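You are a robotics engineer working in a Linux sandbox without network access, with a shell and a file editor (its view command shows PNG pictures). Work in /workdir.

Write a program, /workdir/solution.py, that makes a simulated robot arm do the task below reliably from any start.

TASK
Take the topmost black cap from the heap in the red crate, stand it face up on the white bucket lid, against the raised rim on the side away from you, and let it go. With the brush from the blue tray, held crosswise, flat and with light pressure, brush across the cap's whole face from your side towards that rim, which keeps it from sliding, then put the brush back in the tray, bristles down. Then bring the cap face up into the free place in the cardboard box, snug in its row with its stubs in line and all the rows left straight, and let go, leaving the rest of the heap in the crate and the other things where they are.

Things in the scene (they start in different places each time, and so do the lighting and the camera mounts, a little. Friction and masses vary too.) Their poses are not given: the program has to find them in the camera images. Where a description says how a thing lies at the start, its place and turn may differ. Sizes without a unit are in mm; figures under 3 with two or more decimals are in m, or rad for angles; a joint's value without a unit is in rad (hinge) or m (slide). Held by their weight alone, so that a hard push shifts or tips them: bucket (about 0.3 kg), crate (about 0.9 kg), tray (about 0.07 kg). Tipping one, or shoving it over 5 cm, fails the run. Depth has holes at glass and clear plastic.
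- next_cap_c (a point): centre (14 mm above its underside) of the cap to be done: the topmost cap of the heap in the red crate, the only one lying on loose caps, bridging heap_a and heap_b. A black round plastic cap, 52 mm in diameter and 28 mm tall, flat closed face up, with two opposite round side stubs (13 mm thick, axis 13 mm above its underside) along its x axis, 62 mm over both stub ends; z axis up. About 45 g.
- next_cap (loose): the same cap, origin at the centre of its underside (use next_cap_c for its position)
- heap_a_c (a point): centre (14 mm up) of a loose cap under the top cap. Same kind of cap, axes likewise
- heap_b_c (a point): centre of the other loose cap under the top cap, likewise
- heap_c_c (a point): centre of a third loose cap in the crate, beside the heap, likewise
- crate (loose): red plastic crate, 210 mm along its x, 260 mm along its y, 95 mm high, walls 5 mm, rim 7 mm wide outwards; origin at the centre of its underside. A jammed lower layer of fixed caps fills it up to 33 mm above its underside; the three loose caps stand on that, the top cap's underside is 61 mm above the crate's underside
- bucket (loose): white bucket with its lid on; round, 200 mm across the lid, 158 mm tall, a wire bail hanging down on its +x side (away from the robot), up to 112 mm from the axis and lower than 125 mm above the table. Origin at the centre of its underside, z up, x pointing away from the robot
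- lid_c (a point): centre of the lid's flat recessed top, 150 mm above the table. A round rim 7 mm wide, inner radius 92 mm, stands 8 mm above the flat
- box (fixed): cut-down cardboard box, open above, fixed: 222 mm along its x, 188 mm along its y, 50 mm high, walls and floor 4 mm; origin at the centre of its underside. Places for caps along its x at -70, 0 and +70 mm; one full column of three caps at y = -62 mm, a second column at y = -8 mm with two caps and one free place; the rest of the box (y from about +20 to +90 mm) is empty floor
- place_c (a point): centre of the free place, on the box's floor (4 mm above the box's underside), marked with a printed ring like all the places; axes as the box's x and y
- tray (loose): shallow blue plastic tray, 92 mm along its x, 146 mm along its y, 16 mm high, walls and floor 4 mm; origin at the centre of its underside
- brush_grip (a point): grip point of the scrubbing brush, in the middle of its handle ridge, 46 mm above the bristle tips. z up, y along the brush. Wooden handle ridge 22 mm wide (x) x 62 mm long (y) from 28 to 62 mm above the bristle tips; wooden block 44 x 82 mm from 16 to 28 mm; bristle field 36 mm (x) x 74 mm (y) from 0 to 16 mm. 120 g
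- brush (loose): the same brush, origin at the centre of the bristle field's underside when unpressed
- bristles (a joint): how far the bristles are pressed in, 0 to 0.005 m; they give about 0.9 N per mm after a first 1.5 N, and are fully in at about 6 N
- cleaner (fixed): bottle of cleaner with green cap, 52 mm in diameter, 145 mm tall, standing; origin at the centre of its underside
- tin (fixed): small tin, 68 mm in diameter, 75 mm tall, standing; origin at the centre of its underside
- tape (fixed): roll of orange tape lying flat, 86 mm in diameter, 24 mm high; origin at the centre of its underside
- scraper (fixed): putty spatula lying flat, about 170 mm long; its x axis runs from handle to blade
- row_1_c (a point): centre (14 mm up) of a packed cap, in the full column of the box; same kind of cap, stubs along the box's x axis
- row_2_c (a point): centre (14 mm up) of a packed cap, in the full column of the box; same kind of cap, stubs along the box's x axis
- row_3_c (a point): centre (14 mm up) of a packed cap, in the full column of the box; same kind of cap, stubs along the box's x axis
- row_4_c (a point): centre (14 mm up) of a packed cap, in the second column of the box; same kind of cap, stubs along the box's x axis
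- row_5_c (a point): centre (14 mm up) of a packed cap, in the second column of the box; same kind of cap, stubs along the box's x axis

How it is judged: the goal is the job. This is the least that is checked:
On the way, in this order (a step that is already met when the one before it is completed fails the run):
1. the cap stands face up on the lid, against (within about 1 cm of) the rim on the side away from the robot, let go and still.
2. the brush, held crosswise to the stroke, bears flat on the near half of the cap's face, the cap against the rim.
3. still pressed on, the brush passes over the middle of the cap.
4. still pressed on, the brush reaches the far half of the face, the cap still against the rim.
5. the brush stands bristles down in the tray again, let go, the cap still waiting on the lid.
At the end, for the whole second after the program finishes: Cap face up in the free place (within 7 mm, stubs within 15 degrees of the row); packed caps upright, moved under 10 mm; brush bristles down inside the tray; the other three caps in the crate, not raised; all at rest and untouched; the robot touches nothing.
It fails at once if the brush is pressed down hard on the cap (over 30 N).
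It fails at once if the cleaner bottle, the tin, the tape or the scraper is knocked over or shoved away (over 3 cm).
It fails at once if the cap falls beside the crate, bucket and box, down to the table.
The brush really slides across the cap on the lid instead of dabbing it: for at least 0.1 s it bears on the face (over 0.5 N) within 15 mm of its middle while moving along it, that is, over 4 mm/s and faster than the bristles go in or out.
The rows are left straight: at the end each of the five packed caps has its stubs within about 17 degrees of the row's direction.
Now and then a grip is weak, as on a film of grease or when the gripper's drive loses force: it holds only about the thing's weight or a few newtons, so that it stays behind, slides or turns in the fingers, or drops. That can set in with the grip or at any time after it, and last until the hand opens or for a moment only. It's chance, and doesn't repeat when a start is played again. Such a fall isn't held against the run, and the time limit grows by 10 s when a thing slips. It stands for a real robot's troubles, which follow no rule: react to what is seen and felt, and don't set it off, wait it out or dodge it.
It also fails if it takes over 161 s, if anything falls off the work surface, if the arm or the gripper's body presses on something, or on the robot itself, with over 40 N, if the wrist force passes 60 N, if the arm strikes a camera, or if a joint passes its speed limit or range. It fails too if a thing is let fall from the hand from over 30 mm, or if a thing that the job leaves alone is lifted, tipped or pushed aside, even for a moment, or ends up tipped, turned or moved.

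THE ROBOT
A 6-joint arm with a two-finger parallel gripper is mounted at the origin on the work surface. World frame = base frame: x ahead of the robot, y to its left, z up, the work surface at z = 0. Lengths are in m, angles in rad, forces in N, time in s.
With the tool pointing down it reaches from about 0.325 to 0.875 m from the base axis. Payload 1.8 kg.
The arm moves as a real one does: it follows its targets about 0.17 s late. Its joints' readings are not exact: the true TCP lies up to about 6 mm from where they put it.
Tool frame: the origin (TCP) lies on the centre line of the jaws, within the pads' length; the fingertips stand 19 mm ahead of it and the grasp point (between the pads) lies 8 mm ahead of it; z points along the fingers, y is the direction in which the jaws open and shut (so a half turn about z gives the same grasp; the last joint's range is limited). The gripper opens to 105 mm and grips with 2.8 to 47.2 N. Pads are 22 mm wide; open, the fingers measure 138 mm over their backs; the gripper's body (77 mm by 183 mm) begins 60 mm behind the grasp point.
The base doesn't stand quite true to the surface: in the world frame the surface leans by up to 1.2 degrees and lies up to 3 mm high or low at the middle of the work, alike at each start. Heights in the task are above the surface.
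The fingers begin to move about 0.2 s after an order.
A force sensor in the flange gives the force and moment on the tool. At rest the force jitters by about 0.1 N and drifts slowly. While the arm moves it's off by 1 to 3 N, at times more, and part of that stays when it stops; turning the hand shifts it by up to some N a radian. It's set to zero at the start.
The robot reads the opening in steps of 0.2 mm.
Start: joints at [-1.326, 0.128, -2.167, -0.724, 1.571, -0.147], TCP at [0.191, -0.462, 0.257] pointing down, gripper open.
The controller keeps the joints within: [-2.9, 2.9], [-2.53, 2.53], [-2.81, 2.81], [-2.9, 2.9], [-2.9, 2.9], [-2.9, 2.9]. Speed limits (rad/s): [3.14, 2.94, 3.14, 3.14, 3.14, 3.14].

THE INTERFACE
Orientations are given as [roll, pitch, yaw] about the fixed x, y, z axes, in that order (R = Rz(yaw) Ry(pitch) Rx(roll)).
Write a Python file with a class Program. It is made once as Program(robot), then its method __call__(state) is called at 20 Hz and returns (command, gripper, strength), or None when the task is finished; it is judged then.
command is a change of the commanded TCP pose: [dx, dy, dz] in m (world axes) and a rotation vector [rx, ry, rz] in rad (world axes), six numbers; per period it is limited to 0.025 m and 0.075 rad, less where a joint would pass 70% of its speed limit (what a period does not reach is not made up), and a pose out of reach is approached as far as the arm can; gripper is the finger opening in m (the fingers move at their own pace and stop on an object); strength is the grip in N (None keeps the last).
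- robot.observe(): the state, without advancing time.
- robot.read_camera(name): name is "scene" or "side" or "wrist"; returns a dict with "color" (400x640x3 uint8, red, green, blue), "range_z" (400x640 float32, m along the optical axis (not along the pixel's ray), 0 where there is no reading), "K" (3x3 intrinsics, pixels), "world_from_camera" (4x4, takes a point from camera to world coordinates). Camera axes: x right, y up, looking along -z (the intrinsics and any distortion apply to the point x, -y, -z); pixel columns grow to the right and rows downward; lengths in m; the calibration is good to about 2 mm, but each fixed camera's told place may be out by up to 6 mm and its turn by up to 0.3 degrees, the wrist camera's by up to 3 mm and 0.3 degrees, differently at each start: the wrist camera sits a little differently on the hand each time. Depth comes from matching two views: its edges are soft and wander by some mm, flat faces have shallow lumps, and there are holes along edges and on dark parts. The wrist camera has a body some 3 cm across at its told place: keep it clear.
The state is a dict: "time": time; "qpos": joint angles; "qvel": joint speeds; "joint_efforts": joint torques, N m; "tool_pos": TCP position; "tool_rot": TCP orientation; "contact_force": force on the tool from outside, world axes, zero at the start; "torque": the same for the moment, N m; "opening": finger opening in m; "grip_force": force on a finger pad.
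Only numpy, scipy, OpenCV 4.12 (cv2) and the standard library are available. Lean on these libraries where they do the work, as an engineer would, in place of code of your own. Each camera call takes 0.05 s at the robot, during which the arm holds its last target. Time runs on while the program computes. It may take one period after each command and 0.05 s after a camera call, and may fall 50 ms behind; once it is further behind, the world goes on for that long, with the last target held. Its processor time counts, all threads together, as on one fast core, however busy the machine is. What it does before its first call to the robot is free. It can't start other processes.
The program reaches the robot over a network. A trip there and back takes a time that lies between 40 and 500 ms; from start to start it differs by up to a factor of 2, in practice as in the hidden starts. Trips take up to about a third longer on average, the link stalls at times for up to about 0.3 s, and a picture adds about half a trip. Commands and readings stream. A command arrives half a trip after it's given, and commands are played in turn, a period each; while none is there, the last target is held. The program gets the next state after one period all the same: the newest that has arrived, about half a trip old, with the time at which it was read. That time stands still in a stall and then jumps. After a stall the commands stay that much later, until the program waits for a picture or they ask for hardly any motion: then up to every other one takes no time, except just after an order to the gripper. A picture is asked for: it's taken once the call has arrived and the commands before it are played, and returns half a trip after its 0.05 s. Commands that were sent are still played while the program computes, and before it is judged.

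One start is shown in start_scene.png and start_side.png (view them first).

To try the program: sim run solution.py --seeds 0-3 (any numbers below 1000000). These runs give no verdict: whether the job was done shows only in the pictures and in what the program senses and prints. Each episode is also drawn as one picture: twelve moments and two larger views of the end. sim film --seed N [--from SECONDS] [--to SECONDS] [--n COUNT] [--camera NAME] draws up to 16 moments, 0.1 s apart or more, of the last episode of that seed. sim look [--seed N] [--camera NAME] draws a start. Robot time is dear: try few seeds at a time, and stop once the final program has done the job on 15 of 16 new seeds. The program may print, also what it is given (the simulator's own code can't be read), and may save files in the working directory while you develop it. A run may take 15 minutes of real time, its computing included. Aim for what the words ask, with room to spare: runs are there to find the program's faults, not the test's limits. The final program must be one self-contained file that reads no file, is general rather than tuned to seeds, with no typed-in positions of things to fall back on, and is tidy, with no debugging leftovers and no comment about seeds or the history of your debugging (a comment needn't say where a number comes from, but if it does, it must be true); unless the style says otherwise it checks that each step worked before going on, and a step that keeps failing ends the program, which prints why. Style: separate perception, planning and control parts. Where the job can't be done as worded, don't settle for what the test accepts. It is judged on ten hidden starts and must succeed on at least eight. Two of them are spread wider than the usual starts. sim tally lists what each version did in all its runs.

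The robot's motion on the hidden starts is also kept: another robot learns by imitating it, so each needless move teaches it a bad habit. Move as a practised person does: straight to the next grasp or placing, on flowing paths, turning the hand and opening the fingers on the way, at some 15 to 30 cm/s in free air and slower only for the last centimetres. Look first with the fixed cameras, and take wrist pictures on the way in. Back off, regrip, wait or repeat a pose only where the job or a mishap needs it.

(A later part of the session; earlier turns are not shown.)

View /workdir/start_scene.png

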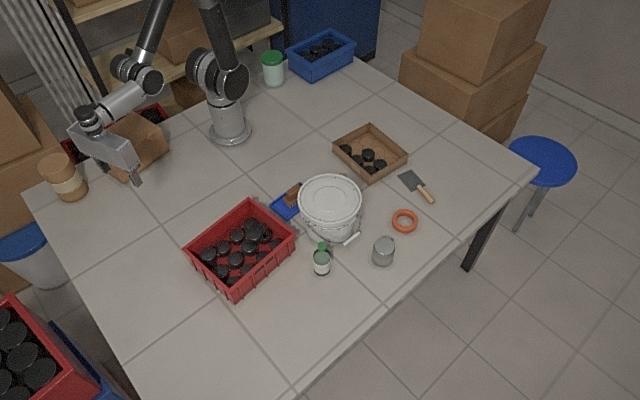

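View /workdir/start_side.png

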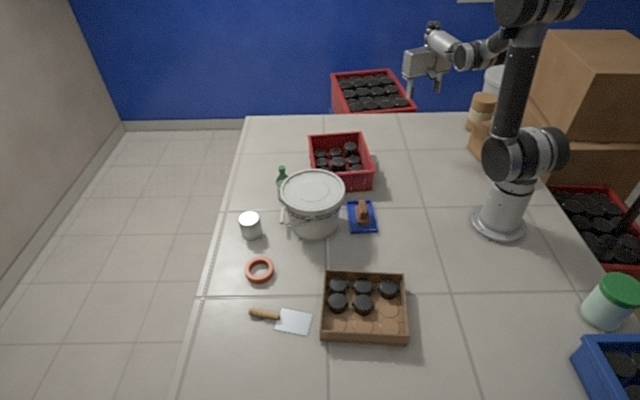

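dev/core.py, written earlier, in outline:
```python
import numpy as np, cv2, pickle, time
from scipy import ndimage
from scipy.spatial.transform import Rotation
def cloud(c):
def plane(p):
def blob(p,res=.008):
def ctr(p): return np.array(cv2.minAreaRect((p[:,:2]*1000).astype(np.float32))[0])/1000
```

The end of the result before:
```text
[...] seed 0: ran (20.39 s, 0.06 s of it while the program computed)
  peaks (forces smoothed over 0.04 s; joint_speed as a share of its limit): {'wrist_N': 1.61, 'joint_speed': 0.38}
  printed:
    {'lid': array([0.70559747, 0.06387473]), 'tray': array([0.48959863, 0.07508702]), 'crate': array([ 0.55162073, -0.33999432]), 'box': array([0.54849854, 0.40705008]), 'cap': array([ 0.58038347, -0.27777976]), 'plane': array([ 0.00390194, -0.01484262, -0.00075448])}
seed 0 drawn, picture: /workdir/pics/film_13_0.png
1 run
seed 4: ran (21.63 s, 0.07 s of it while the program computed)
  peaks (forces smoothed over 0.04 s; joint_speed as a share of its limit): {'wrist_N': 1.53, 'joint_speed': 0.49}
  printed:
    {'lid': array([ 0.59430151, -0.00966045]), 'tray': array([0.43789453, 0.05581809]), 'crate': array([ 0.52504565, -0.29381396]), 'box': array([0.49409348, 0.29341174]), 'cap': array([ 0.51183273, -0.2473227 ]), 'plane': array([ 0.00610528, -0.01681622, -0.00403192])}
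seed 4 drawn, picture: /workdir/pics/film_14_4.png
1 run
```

```bash
cd /workdir; cat > dev/v2.py <<'E'
import sys;sys.path.insert(0,'dev')
from core import *
np.set_printoptions(precision=4,suppress=True,linewidth=150)
for s in (0,4):
    d,log=pickle.load(open(f'data/p1_{s}.pkl','rb'));rows=[]
    for n,(a,b) in dict(crate0=(.02,.1),crate2=(.02,.1),lid=(.135,.17),tray0=(0,.07),tray1=(0,.07),box=(0,.06)).items():
        P=cloud(d[n]);H=P[...,2]-P[...,:2]@d['o']['plane'][:2]-d['o']['plane'][2]
        h=cv2.applyColorMap(np.clip((H-a)/(b-a)*255,0,255).astype(np.uint8),cv2.COLORMAP_TURBO);h[d[n]['range_z']==0]=0
        rows.append(np.hstack([(255*(d[n]['color'][...,::-1]/255)**.7).astype(np.uint8),h]))
    cv2.imwrite(f'pics/a{s}.png',np.vstack(rows[:3]));cv2.imwrite(f'pics/b{s}.png',np.vstack(rows[3:]))
    for n in d:
        if n=='o':continue
        st=d[n]['st'];T=np.eye(4);T[:3,:3]=Rotation.from_euler('xyz',st['tool_rot']).as_matrix();T[:3,3]=st['tool_pos']
        print(n,round(st['time'],2),(st['tool_pos']-d[n]['cmd'][0])*1000,(np.linalg.inv(T)@d[n]['world_from_camera'])[:3,3],st['contact_force'],st['opening'],st['grip_force'])
    if s==0:
        for st,p,y in log[:90:2]: print(round(st['time'],3),p,st['tool_pos'],st['contact_force'])
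E
python3 dev/v2.py
```

View /workdir/pics/a0.png

View /workdir/pics/b4.png

View /workdir/pics/film_14_4.png

```text
scene 0.4 [ 0.0076  0.0146 -0.005 ] [ 0.4582 -0.9065 -0.9609] [0.1107 0.1749 0.1005] 0.105324 0.0
side 0.97 [-0.0008  0.0195 -0.0251] [-1.061  -0.8568 -0.5943] [ 0.1508  0.1535 -0.1167] 0.105324 0.0
crate0 3.8 [-0.7473 -0.3977  0.7676] [ 0.0618  0.0011 -0.1355] [-4.5346 -0.4622 -0.2624] 0.104922 0.0
crate1 4.76 [ 0.2108 -0.239   0.5601] [ 0.0667 -0.0053 -0.1351] [-4.5985 -0.4547 -0.5205] 0.104922 0.0
crate2 6.1 [0.5249 0.0292 0.764 ] [ 0.0668 -0.0059 -0.1346] [-4.3821  0.0675  0.2061] 0.104922 0.0
lid 9.36 [-0.0028 -1.2433  1.7362] [ 0.0684 -0.0052 -0.1352] [ 2.6945 -0.8706  0.0007] 0.104922 0.0
tray0 11.58 [ 0.5657 -0.5605  0.2559] [ 0.0666 -0.0082 -0.1348] [ 2.9733 -1.0141 -0.2602] 0.052059 0.0
tray1 14.32 [ 0.2477 -0.3069  1.5725] [ 0.0667 -0.0055 -0.1375] [-7.8273 -3.1305 -0.018 ] 0.085023 0.0
box 18.37 [ 0.2508 -0.3474  1.4829] [ 0.0668 -0.006  -0.1353] [-8.0251 -3.2048  0.3853] 0.000402 0.0
side2 18.92 [ 0.2791 -0.496   1.4331] [ 0.0308 -0.4385 -0.7166] [-8.0058 -3.0135  0.0603] 0.000402 0.0
0.0 [ 0.1908 -0.4616  0.2566] [ 0.1908 -0.4616  0.2566] [0. 0. 0.]
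1.142 [ 0.1933 -0.4605  0.2562] [ 0.1908 -0.4616  0.2566] [ 0.044   0.0169 -0.116 ]
1.25 [ 0.2003 -0.4571  0.2551] [ 0.1908 -0.4616  0.2566] [-0.0872  0.0335 -0.1671]
1.325 [ 0.2114 -0.4519  0.2534] [ 0.1908 -0.4616  0.2566] [ 0.0206 -0.0777 -0.1167]
1.442 [ 0.2262 -0.4449  0.2511] [ 0.1908 -0.4616  0.2566] [-0.239  -0.0117 -0.3079]
1.55 [ 0.2442 -0.4364  0.2482] [ 0.1908 -0.4616  0.2566] [ 0.1421 -0.1418 -0.0911]
1.625 [ 0.2649 -0.4266  0.245 ] [ 0.1915 -0.4613  0.2566] [-0.2661  0.2067  0.1601]
1.75 [ 0.2878 -0.4158  0.2414] [ 0.1979 -0.4601  0.258 ] [-0.2063 -0.009  -0.3236]
1.85 [ 0.3125 -0.4042  0.2376] [ 0.208  -0.4551  0.2574] [-0.2249  0.0992 -0.3202]
1.925 [ 0.3384 -0.3919  0.2335] [ 0.2182 -0.4501  0.2558] [ 0.2661  0.3193 -0.1765]
2.025 [ 0.3652 -0.3793  0.2293] [ 0.2345 -0.4423  0.2528] [-0.5654  0.3826 -0.5982]
2.142 [ 0.3924 -0.3665  0.2251] [ 0.2568 -0.4318  0.2492] [-1.4879  0.7903  0.2043]
2.242 [ 0.4194 -0.3537  0.2208] [ 0.277  -0.4211  0.2448] [-1.2107 -0.6258  0.4654]
2.308 [ 0.4459 -0.3413  0.2167] [ 0.2914 -0.4126  0.2409] [-1.5717  0.6785  1.049 ]
2.425 [ 0.4712 -0.3293  0.2127] [ 0.3189 -0.3974  0.2344] [-1.9715  0.3496 -0.7528]
2.508 [ 0.4951 -0.318   0.209 ] [ 0.3404 -0.3875  0.2312] [-3.0156 -0.5934 -0.7233]
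2.65 [ 0.5169 -0.3077  0.2056] [ 0.3781 -0.3698  0.2253] [-2.0184  0.0825 -0.067 ]
2.725 [ 0.5363 -0.2986  0.2025] [ 0.3982 -0.3604  0.2222] [-2.1605  0.7132 -1.4707]
2.85 [ 0.5528 -0.2908  0.2   ] [ 0.4313 -0.3447  0.2169] [-2.8138 -0.8314  0.4126]
2.942 [ 0.5658 -0.2847  0.1979] [ 0.4551 -0.3339  0.2135] [-2.2494  0.689  -0.1964]
3.042 [ 0.575  -0.2803  0.1965] [ 0.4802 -0.3229  0.2105] [-3.7051  0.1135  0.7896]
3.133 [ 0.5798 -0.2781  0.1957] [ 0.5018 -0.3134  0.208 ] [-3.8518 -0.0869 -0.1451]
3.85 [ 0.5804 -0.2778  0.1956] [ 0.58   -0.2783  0.1967] [-4.6987 -0.4628 -0.0651]
3.925 [ 0.5804 -0.2778  0.1956] [ 0.5802 -0.2784  0.197 ] [-4.8274 -0.391  -0.3452]
4.05 [ 0.5804 -0.2778  0.1956] [ 0.5804 -0.2785  0.1972] [-4.7593 -0.4328 -0.429 ]
4.142 [ 0.5804 -0.2778  0.1956] [ 0.5804 -0.2786  0.1973] [-5.0383 -0.5473 -0.3534]
4.792 [ 0.5804 -0.2778  0.1947] [ 0.5807 -0.2778  0.1962] [-4.709  -0.6049 -0.3488]
4.925 [ 0.5804 -0.2778  0.1883] [ 0.5808 -0.2776  0.1962] [-4.6819 -0.5357 -0.4387]
5.025 [ 0.5804 -0.2778  0.1784] [ 0.5808 -0.2777  0.1962] [-4.8625 -0.3581 -0.4606]
5.125 [ 0.5804 -0.2778  0.1677] [ 0.5808 -0.2777  0.1962] [-5.1315 -0.5093 -0.4309]
5.225 [ 0.5804 -0.2778  0.1591] [ 0.5808 -0.2777  0.1962] [-4.7565 -0.2898 -0.5191]
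5.325 [ 0.5804 -0.2778  0.1556] [ 0.5806 -0.2776  0.1947] [-4.4549 -0.3302 -0.189 ]
5.417 [ 0.5804 -0.2778  0.1556] [ 0.5817 -0.2782  0.1914] [-4.7867 -0.0123 -0.2711]
5.525 [ 0.5804 -0.2778  0.1556] [ 0.5834 -0.2793  0.1842] [-4.3601 -0.9536  1.134 ]
6.183 [ 0.5804 -0.2778  0.1652] [ 0.5808 -0.2777  0.1563] [-4.4998 -0.3023  0.0436]
6.292 [ 0.5804 -0.2778  0.1887] [ 0.5808 -0.2777  0.1563] [-4.4842 -0.6004 -0.1087]
6.4 [ 0.5804 -0.2778  0.2181] [ 0.5808 -0.2777  0.1562] [-4.4678 -0.4478 -0.1261]
6.5 [ 0.5804 -0.2778  0.2456] [ 0.5808 -0.2777  0.1563] [-4.1551  0.0215  0.0009]
6.592 [ 0.5804 -0.2778  0.2631] [ 0.5808 -0.2777  0.1563] [-4.3687 -0.1524 -0.8117]
6.7 [ 0.5808 -0.2771  0.2656] [ 0.5777 -0.2757  0.1593] [-3.9029 -0.1074 -1.3512]
6.792 [ 0.5837 -0.2717  0.2656] [ 0.5766 -0.2751  0.1747] [-4.7027 -0.6276 -1.5239]
6.858 [ 0.5892 -0.2616  0.2654] [ 0.5777 -0.2757  0.1926] [-4.1623 -0.7133  0.7289]
7.0 [ 0.5969 -0.2473  0.2652] [ 0.5789 -0.2765  0.2304] [-4.498  -0.0509  0.4634]
7.092 [ 0.6066 -0.2294  0.265 ] [ 0.5795 -0.2769  0.2498] [-5.0373  0.1414  1.2213]
7.192 [ 0.618  -0.2085  0.2648] [ 0.5796 -0.2769  0.26  ] [-4.2839 -0.0385  0.8635]
scene 0.55 [ 0.0081 -0.0034  0.0115] [ 0.4501 -0.9274 -0.9474] [ 0.1815 -0.0251 -0.0502] 0.105324 0.0
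side 1.38 [-0.0074 -0.0015 -0.0044] [-1.044  -0.8659 -0.6237] [-0.0885  0.1884 -0.1661] 0.105324 0.0
crate0 4.42 [ 0.2256 -0.8882  1.8428] [ 0.062   0.0026 -0.1353] [ 1.9727 -1.3511  0.1213] 0.104922 0.0
crate1 5.66 [ 0.0378 -0.5389  0.6237] [ 0.0666 -0.0059 -0.1351] [ 1.7592 -0.8849 -0.0419] 0.104922 0.0
crate2 7.25 [ 0.194  -0.6588  0.9499] [ 0.0669 -0.0059 -0.1348] [ 1.9789 -1.3173  0.2198] 0.104922 0.0
lid 10.22 [-0.1579 -0.7156  1.1807] [ 0.0667 -0.0045 -0.1342] [-0.5953  1.3872 -0.2231] 0.104922 0.0
tray0 12.43 [ 0.4161 -0.5555  0.5585] [ 0.067  -0.0095 -0.1349] [-0.3345  1.4494  0.1651] 0.052059 0.0
tray1 15.43 [ 0.2194 -0.2375  1.3929] [ 0.0667 -0.0052 -0.1382] [ 3.8217 -1.5816  0.3989] 0.085023 0.0
box 19.27 [-0.0354  0.0829  1.2663] [ 0.0668 -0.0059 -0.1359] [ 3.9983 -1.426   0.0398] 0.000402 0.0
side2 20.08 [-0.0801 -0.1233  0.7615] [ 0.1006 -0.539  -0.748 ] [ 4.1102 -1.4514  0.2244] 0.000402 0.0
```

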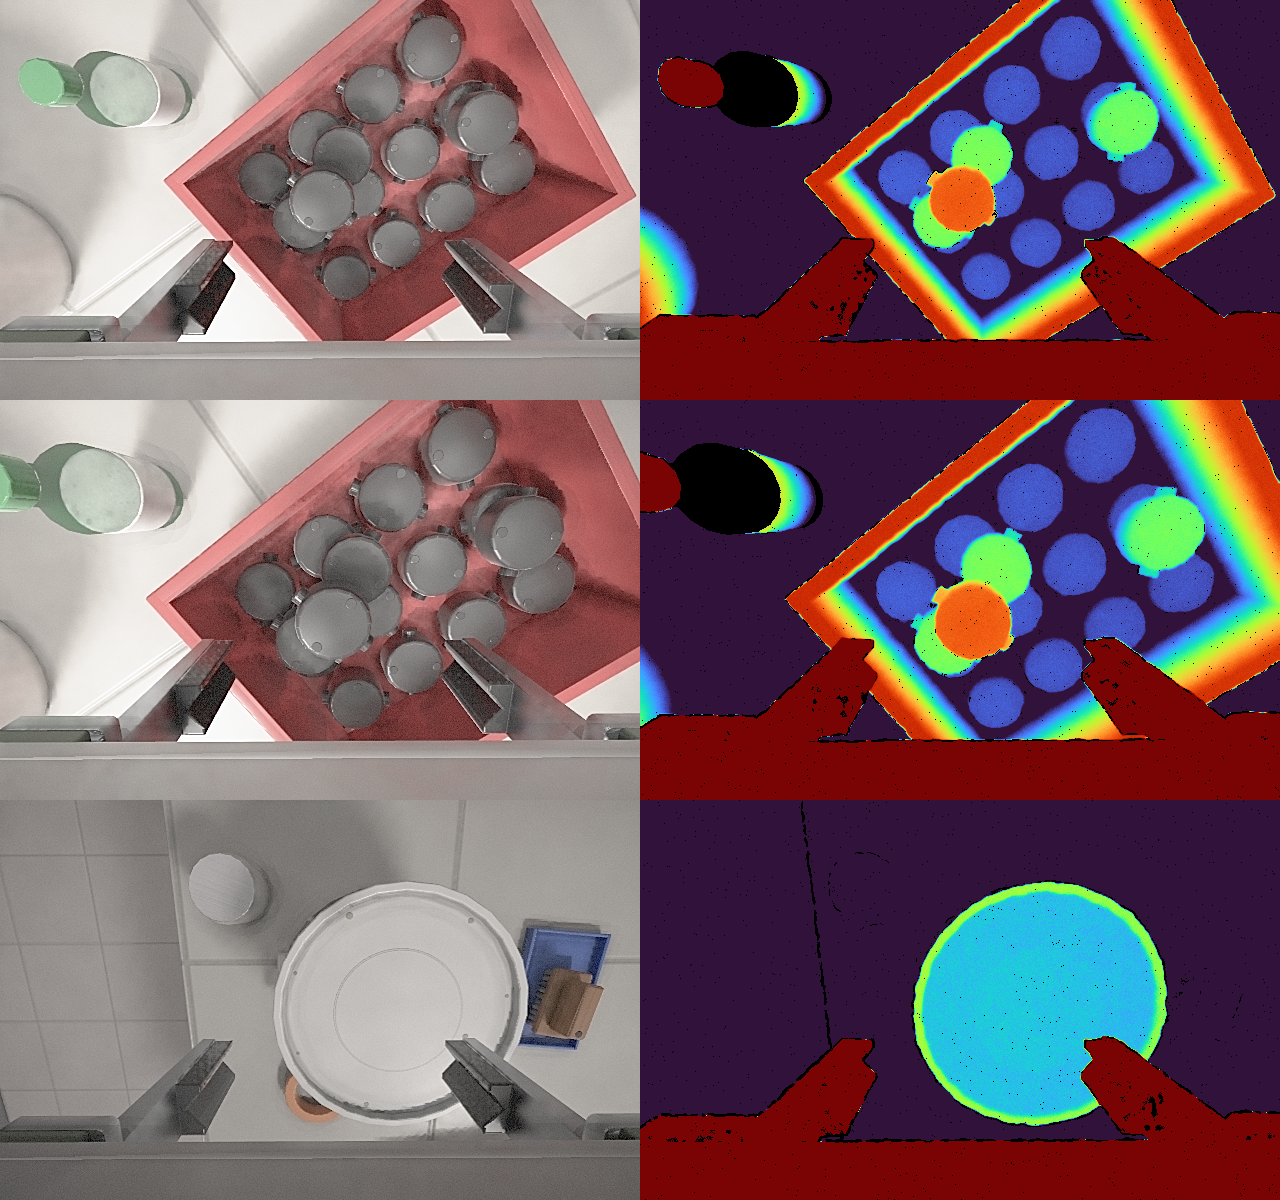

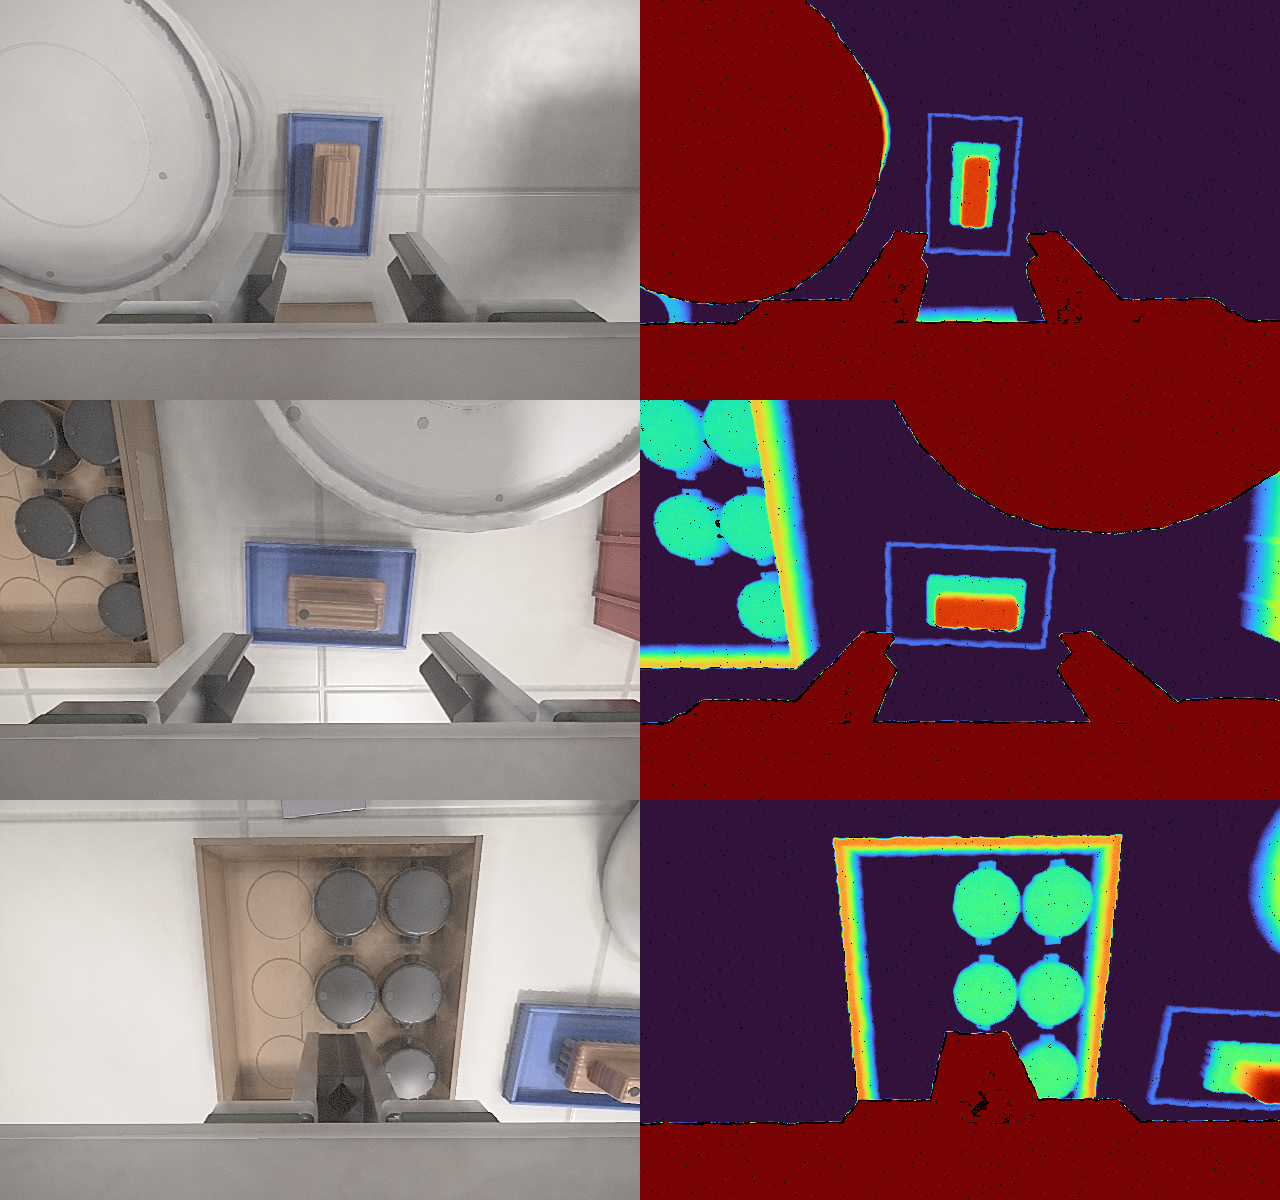

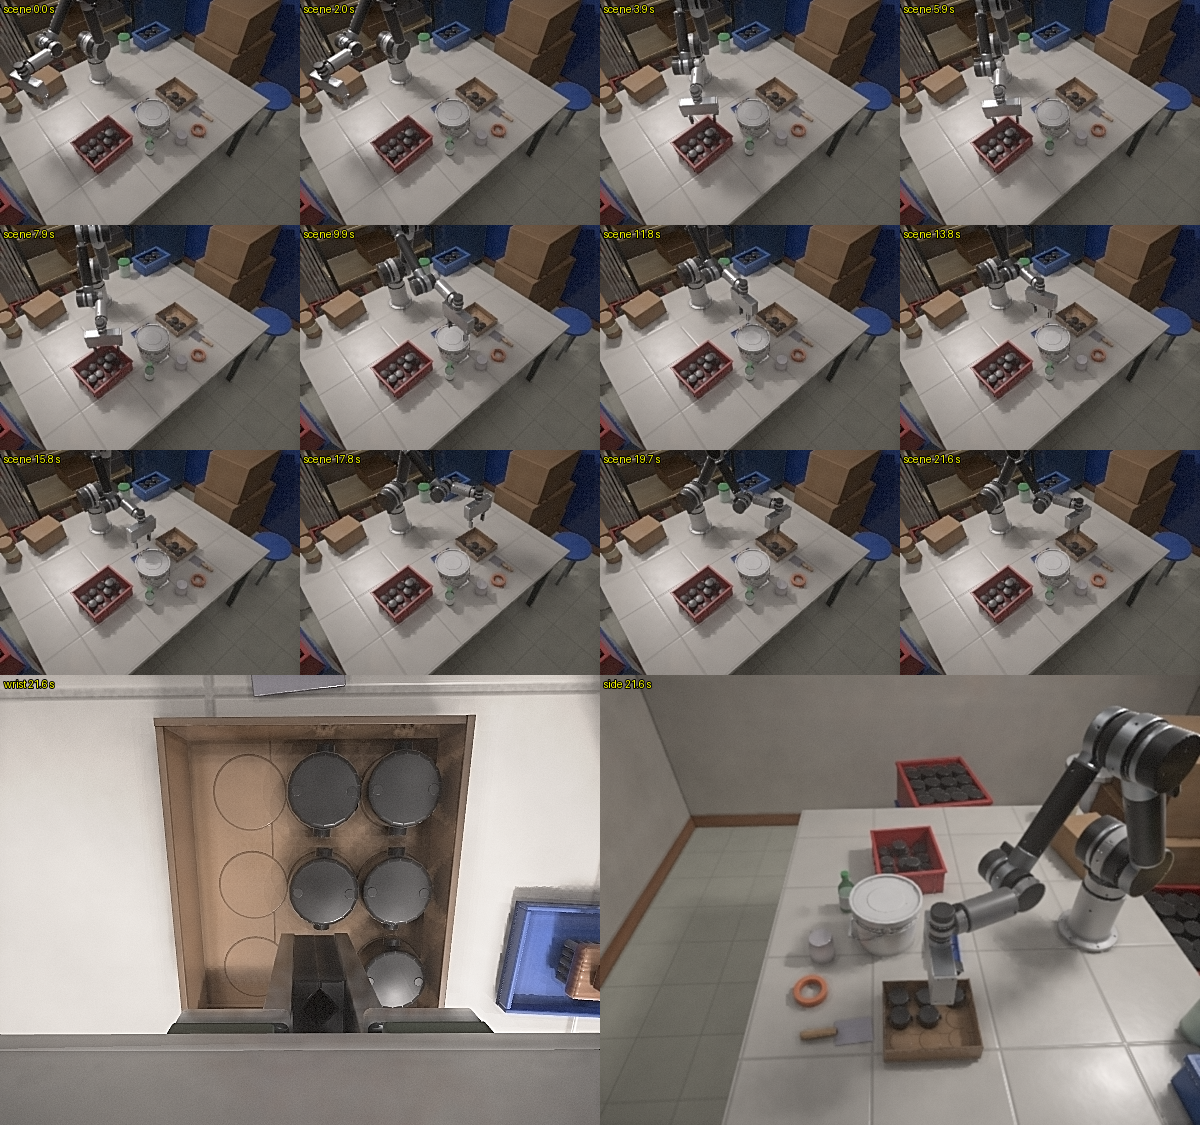

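```bash
cd /workdir; cat > dev/v3.py <<'E'
import sys;sys.path.insert(0,'dev')
from core import *
np.set_printoptions(precision=2,suppress=True,linewidth=150)
rows=[]
for s in range(12):
    d=pickle.load(open(f'data/s{s}.pkl','rb'));st=d['state'];c=d['wrist']
    T=np.eye(4);T[:3,:3]=Rotation.from_euler('xyz',st['tool_rot']).as_matrix();T[:3,3]=st['tool_pos']
    c=dict(c,world_from_camera=np.linalg.inv(T)@c['world_from_camera'])
    P=cloud(c)*1000;m=(c['range_z']>0)&(P[...,2]<40);p=P[m];col=c['color'][m]
    if s<3:
        ims=[]
        for a,b in ((1,2),(0,2),(1,0)):
            im=np.full((520,800,3),255,np.uint8)
            u=(p[:,a]*4+400).astype(int);v=(p[:,b]*4+(400 if b==2 else 260)).astype(int);k=(u>=0)&(u<800)&(v>=0)&(v<520)
            for g in range(0,800,40): im[:,g]=(200,255,200)
            for g in range(0 if b==2 else 20,520,40): im[g]=(200,255,200)
            im[:,400]=(0,0,255);im[400 if b==2 else 260]=(0,0,255)
            im[v[k],u[k]]=col[k];ims.append(im if a else im[:,300:])
        rows.append(np.hstack(ims))
    print(s,(c['range_z'][360:]>0).mean(),c['range_z'][m].min())
cv2.imwrite('pics/a.png',np.vstack(rows))
ims=[cv2.resize((255*(pickle.load(open(f'data/s{s}.pkl','rb'))['wrist']['color'][215:365,100:560,::-1]/255)**.6).astype(np.uint8),None,fx=3,fy=3,interpolation=cv2.INTER_CUBIC) for s in (0,1,2)]
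cv2.imwrite('pics/b.png',np.vstack(ims))
E
python3 dev/v3.py
```

View /workdir/pics/a.png

View /workdir/pics/b.png

```text
0 0.996484375 0.0539956
1 0.9953125 0.05367731
2 0.9961328125 0.055221897
3 0.9959375 0.052118115
4 0.996328125 0.0516742
5 0.9960546875 0.050444406
6 0.995859375 0.052206002
7 0.9958984375 0.052128613
8 0.995703125 0.052297972
9 0.995390625 0.05272291
10 0.99578125 0.053963903
11 0.9962109375 0.055028163
```

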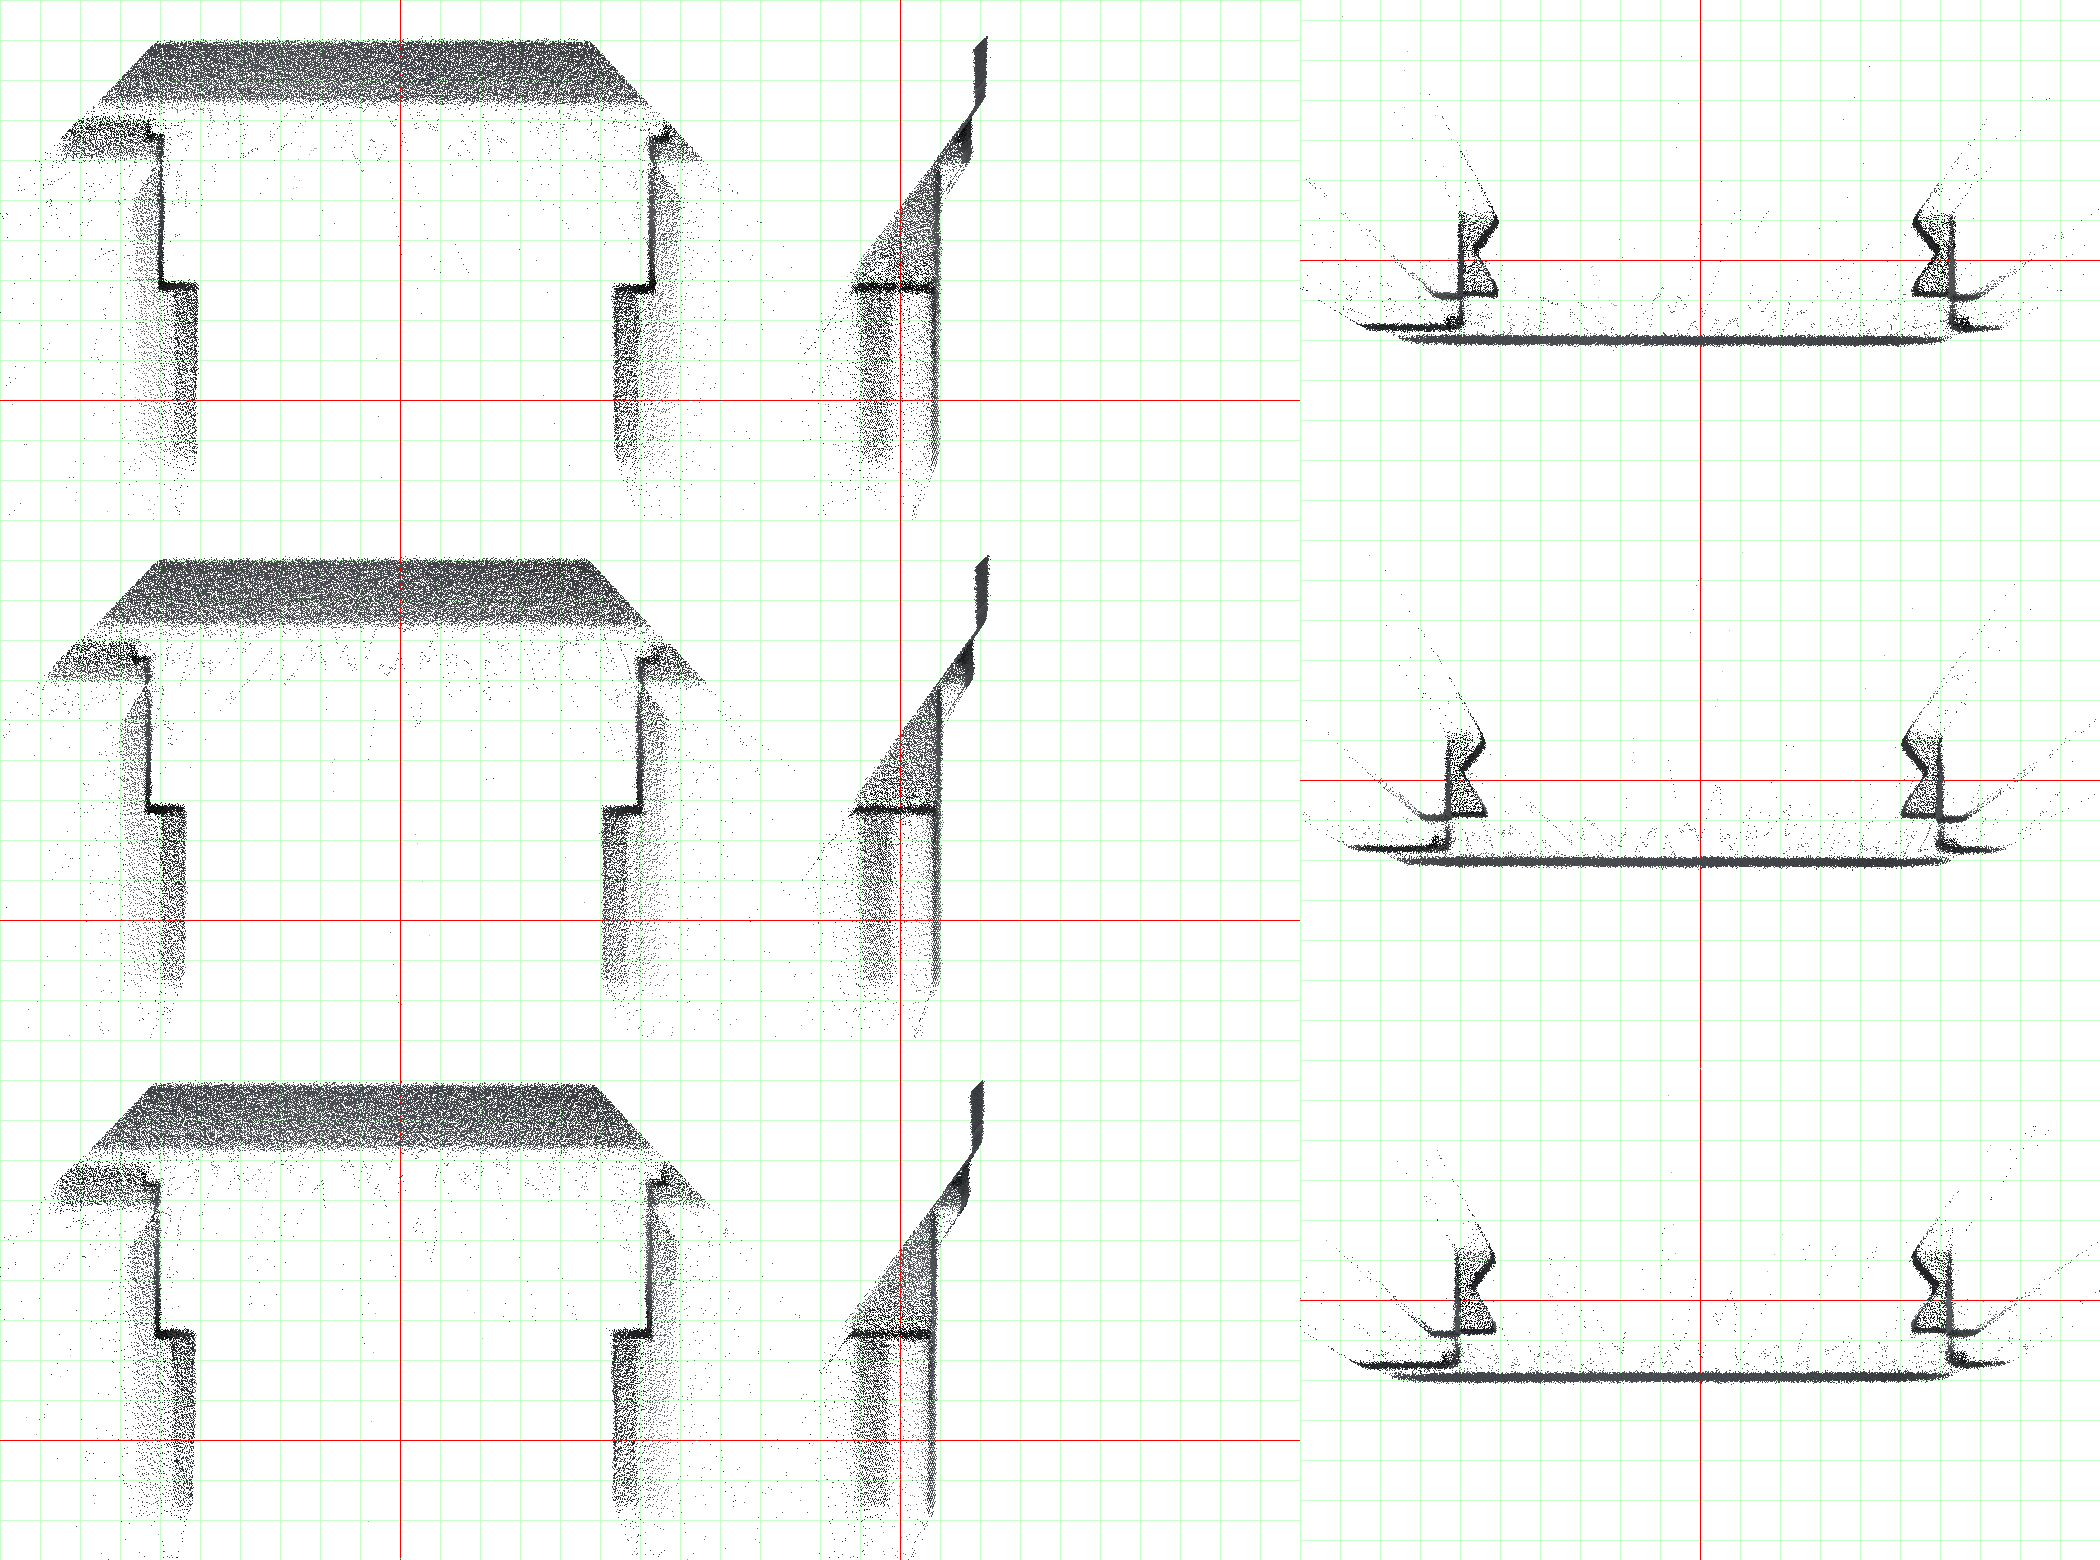

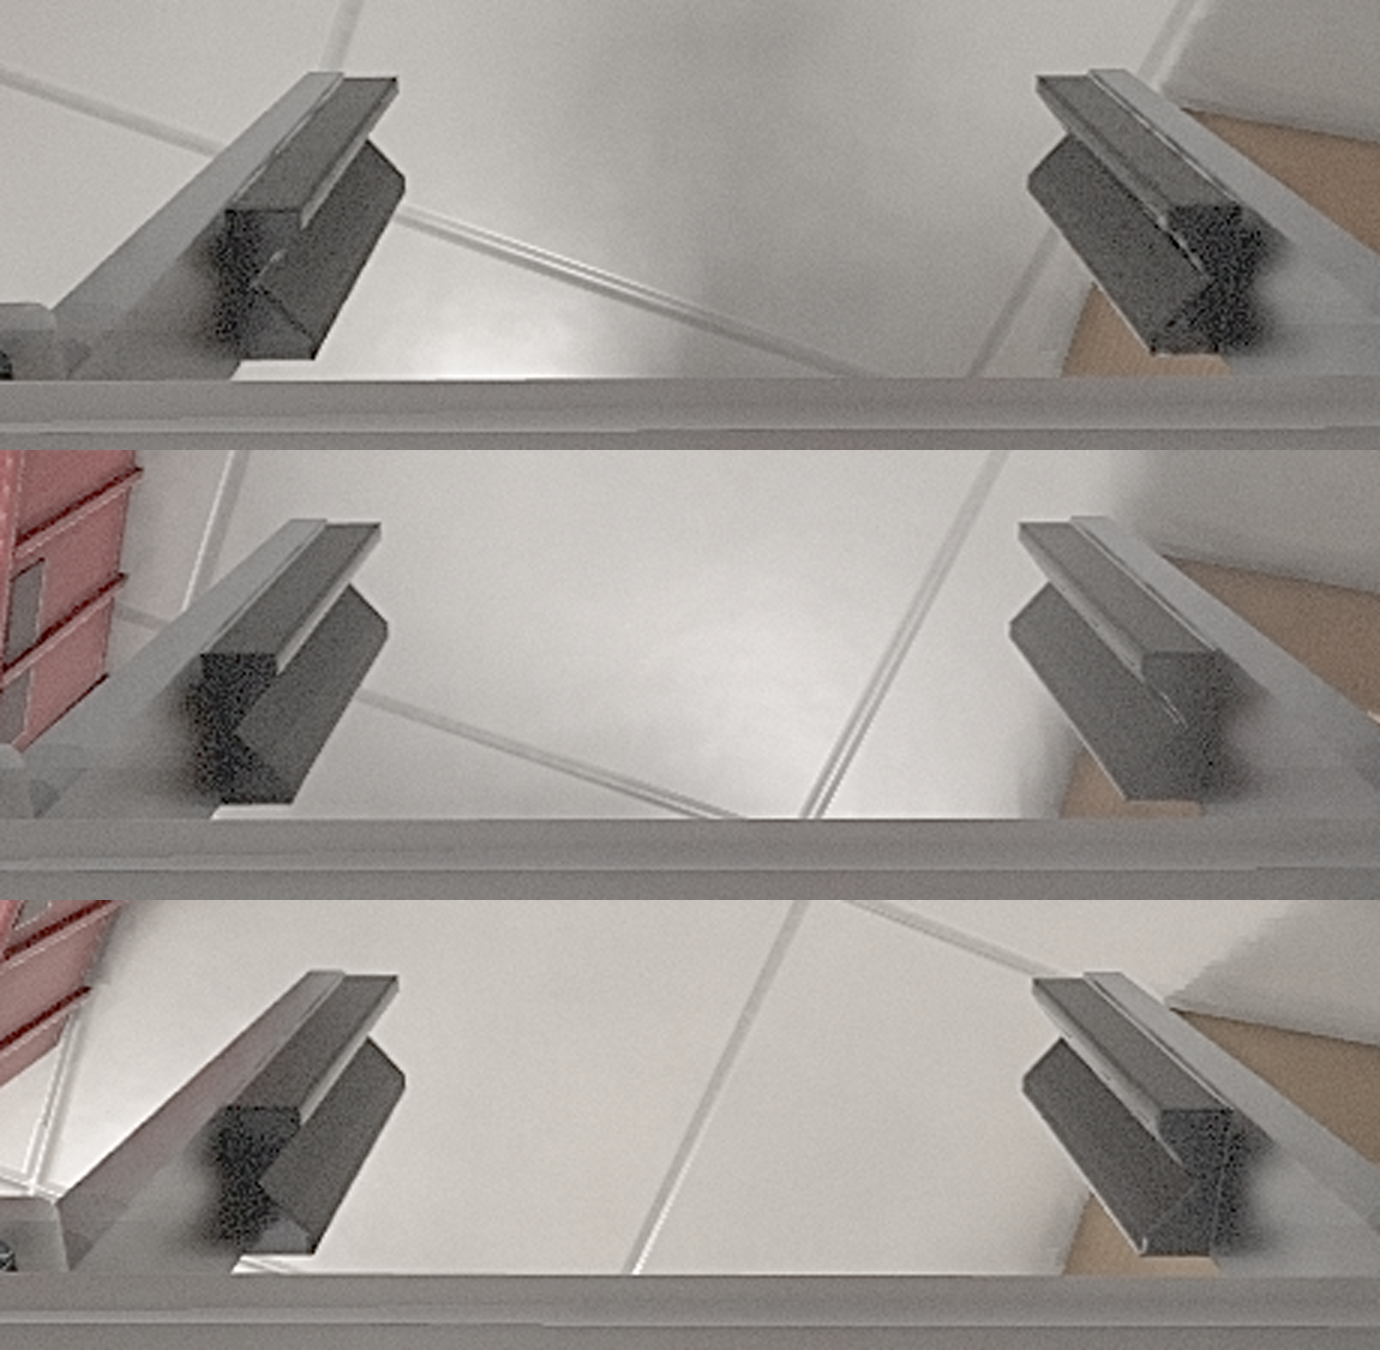

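```bash
cd /workdir; cat > dev/v4.py <<'E'
import sys;sys.path.insert(0,'dev')
from core import *
np.set_printoptions(precision=2,suppress=True,linewidth=150)
F=[];allp=[]
def feats(c,TC,op):
    c=dict(c,world_from_camera=TC,range_z=cv2.medianBlur(c['range_z'],3))
    P=cloud(c)*1000;p=P[(c['range_z']>0)&(P[...,2]<20)];x,y,z=p.T;h=op*500
    body=np.median(x[(z<-79)&(z>-86)&(abs(y)<40)])
    k=(z>-52)&(z<-36)&(abs(x-(body-21))<5)
    l,r=np.median(y[k&(y<0)]),np.median(y[k&(y>0)]);yc=(l+r)/2;a=abs(y-yc)-h
    top=np.median(z[(a>3)&(a<7)&(abs(x-(body-21))<6)&(z>-34)&(z<-22)])
    front=np.median(x[(a>2)&(a<7)&(z>-20)&(z<10)&(x>body-17)])
    k=(z>-20)&(z<10)&(x<body-22)&(x>body-29)&(a<7)
    return np.array([body,front,yc,(r-l)/2-h,top,*np.polyfit(a[k],x[k]-front,1)])
for s in range(12):
    d=pickle.load(open(f'data/s{s}.pkl','rb'));st=d['state'];c=d['wrist']
    T=np.eye(4);T[:3,:3]=Rotation.from_euler('xyz',st['tool_rot']).as_matrix();T[:3,3]=st['tool_pos']
    TC=np.linalg.inv(T)@c['world_from_camera']
    F.append(feats(c,TC,st['opening']));print(s,F[-1],TC[:3,3]*1000)
    for n in ('scene','side'):
        P=(cloud(d[n])-T[:3,3])@T[:3,:3]*1000;m=(d[n]['range_z']>0)&(abs(P[...,0])<120)&(abs(P[...,1])<130)&(P[...,2]<30)&(P[...,2]>-240);allp.append(P[m])
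print(np.mean(F,0),np.std(F,0));np.set_printoptions(precision=5);print(TC,Rotation.from_matrix(TC[:3,:3]).as_euler('xyz'))
np.set_printoptions(precision=2)
for s in (0,4):
    d,log=pickle.load(open(f'data/p1_{s}.pkl','rb'))
    for n in ('crate0','tray0','tray1'): print(s,n,feats(d[n],TC,d[n]['st']['opening']))
    for n in ('crate0','crate1','crate2'):
        P=cloud(d[n]);H=P[...,2]-P[...,:2]@d['o']['plane'][:2]-d['o']['plane'][2]
        m=(d[n]['range_z']>0)&(H>.082)&(H<.098)&(np.linalg.norm(P[...,:2]-d['o']['cap'],axis=-1)<.04)
        print(n,P[m].mean(0)*1000,np.median(H[m])*1000)
    print([(round(st['time'],2),round(st['opening']*1000,1)) for st,p,y in log if .001<st['opening']<.084 and st['time']>14])
p=np.vstack(allp);ims=[]
for a in (0,1):
    im=np.zeros((900,800));np.add.at(im,((p[:,2]*3+750).astype(int),(p[:,a]*3+400).astype(int)),1)
    im=cv2.cvtColor(255-np.clip(cv2.GaussianBlur(im,(0,0),1.5)*500,0,255).astype(np.uint8),cv2.COLOR_GRAY2BGR)
    im[:,40::60]=(0,200,0);im[30::60]=(0,200,0);im[750]=im[0,0]*0;im[:,400]=(0,0,255);ims.append(im)
cv2.imwrite('pics/a.png',np.hstack(ims))
E
python3 dev/v4.py
```

View /workdir/pics/a.png

```text
0 [ 20.12   8.6    1.58   8.59 -27.81   1.19 -17.31] [  66.65   -5.88 -135.12]
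1 [ 20.51   8.79  -1.39   8.76 -27.32   1.2  -17.46] [  66.65   -5.87 -135.13]
2 [ 19.29   7.69   0.84   8.8  -26.28   1.27 -17.66] [  66.65   -5.86 -135.13]
3 [ 21.8   10.09   0.77   8.81 -27.95   1.3  -17.73] [  66.65   -5.86 -135.14]
4 [ 22.32  10.65   0.61   8.75 -24.73   1.33 -17.67] [  66.65   -5.87 -135.14]
5 [ 23.46  11.83   1.32   9.03 -25.18   1.22 -17.87] [  66.65   -5.86 -135.12]
6 [ 21.72  10.08   1.54   8.51 -29.33   1.24 -17.42] [  66.65   -5.88 -135.12]
7 [ 21.75   9.97  -0.39   8.68 -27.64   1.33 -17.71] [  66.65   -5.87 -135.13]
8 [ 21.01   9.3   -0.57   8.52 -27.71   1.23 -17.23] [  66.66   -5.87 -135.15]
9 [ 21.33   9.95   1.78   8.77 -27.65   1.24 -17.69] [  66.65   -5.86 -135.12]
10 [ 19.95   8.43  -1.28   8.61 -25.53   1.24 -17.66] [  66.65   -5.87 -135.15]
11 [ 19.36   7.76   1.2    8.7  -25.93   1.22 -17.39] [  66.66   -5.85 -135.13]
[ 21.05   9.43   0.5    8.71 -26.92   1.25 -17.57] [1.2  1.18 1.08 0.14 1.31 0.04 0.19]
[[ 0.0003   0.96889  0.24749  0.06666]
 [ 1.      -0.00045  0.00053 -0.00585]
 [ 0.00063  0.24749 -0.96889 -0.13513]
 [ 0.       0.       0.       1.     ]] [ 2.8915  -0.00063  1.57049]
0 crate0 [ 20.13   8.48   1.6    8.6  -27.79   1.21 -17.21]
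0 tray0 [ 20.14   8.6    1.57   8.62 -27.96   1.34 -17.33]
0 tray1 [ 20.12   8.43   1.63   8.6  -27.86   1.29 -17.31]
crate0 [ 581.03 -277.62   89.5 ] 83.86873584396433
crate1 [ 581.43 -277.64   89.42] 83.79590752201224
crate2 [ 581.26 -277.89   89.4 ] 83.76281174460895
[(17.19, 82.8), (17.24, 76.0), (17.29, 67.3), (17.34, 58.1), (17.39, 48.6), (17.43, 42.4), (17.48, 32.8), (17.54, 20.1), (17.56, 16.9), (17.64, 3.8), (17.69, 1.2)]
4 crate0 [ 22.33  10.63   0.62   8.81 -24.65   1.26 -17.53]
4 tray0 [ 22.34  10.62   0.66   8.67 -24.69   1.24 -17.12]
4 tray1 [ 22.35  10.83   0.65   8.56 -24.61   1.31 -17.86]
crate0 [ 510.26 -248.22   85.83] 82.48822571606303
crate1 [ 510.32 -248.42   85.84] 82.49469921403792
crate2 [ 510.36 -249.     85.84] 82.48393264479203
[(17.98, 81.8), (18.02, 74.6), (18.07, 65.7), (18.12, 56.5), (18.18, 45.4), (18.22, 39.2), (18.25, 32.8), (18.3, 23.3), (18.38, 7.4), (18.43, 3.2)]
```

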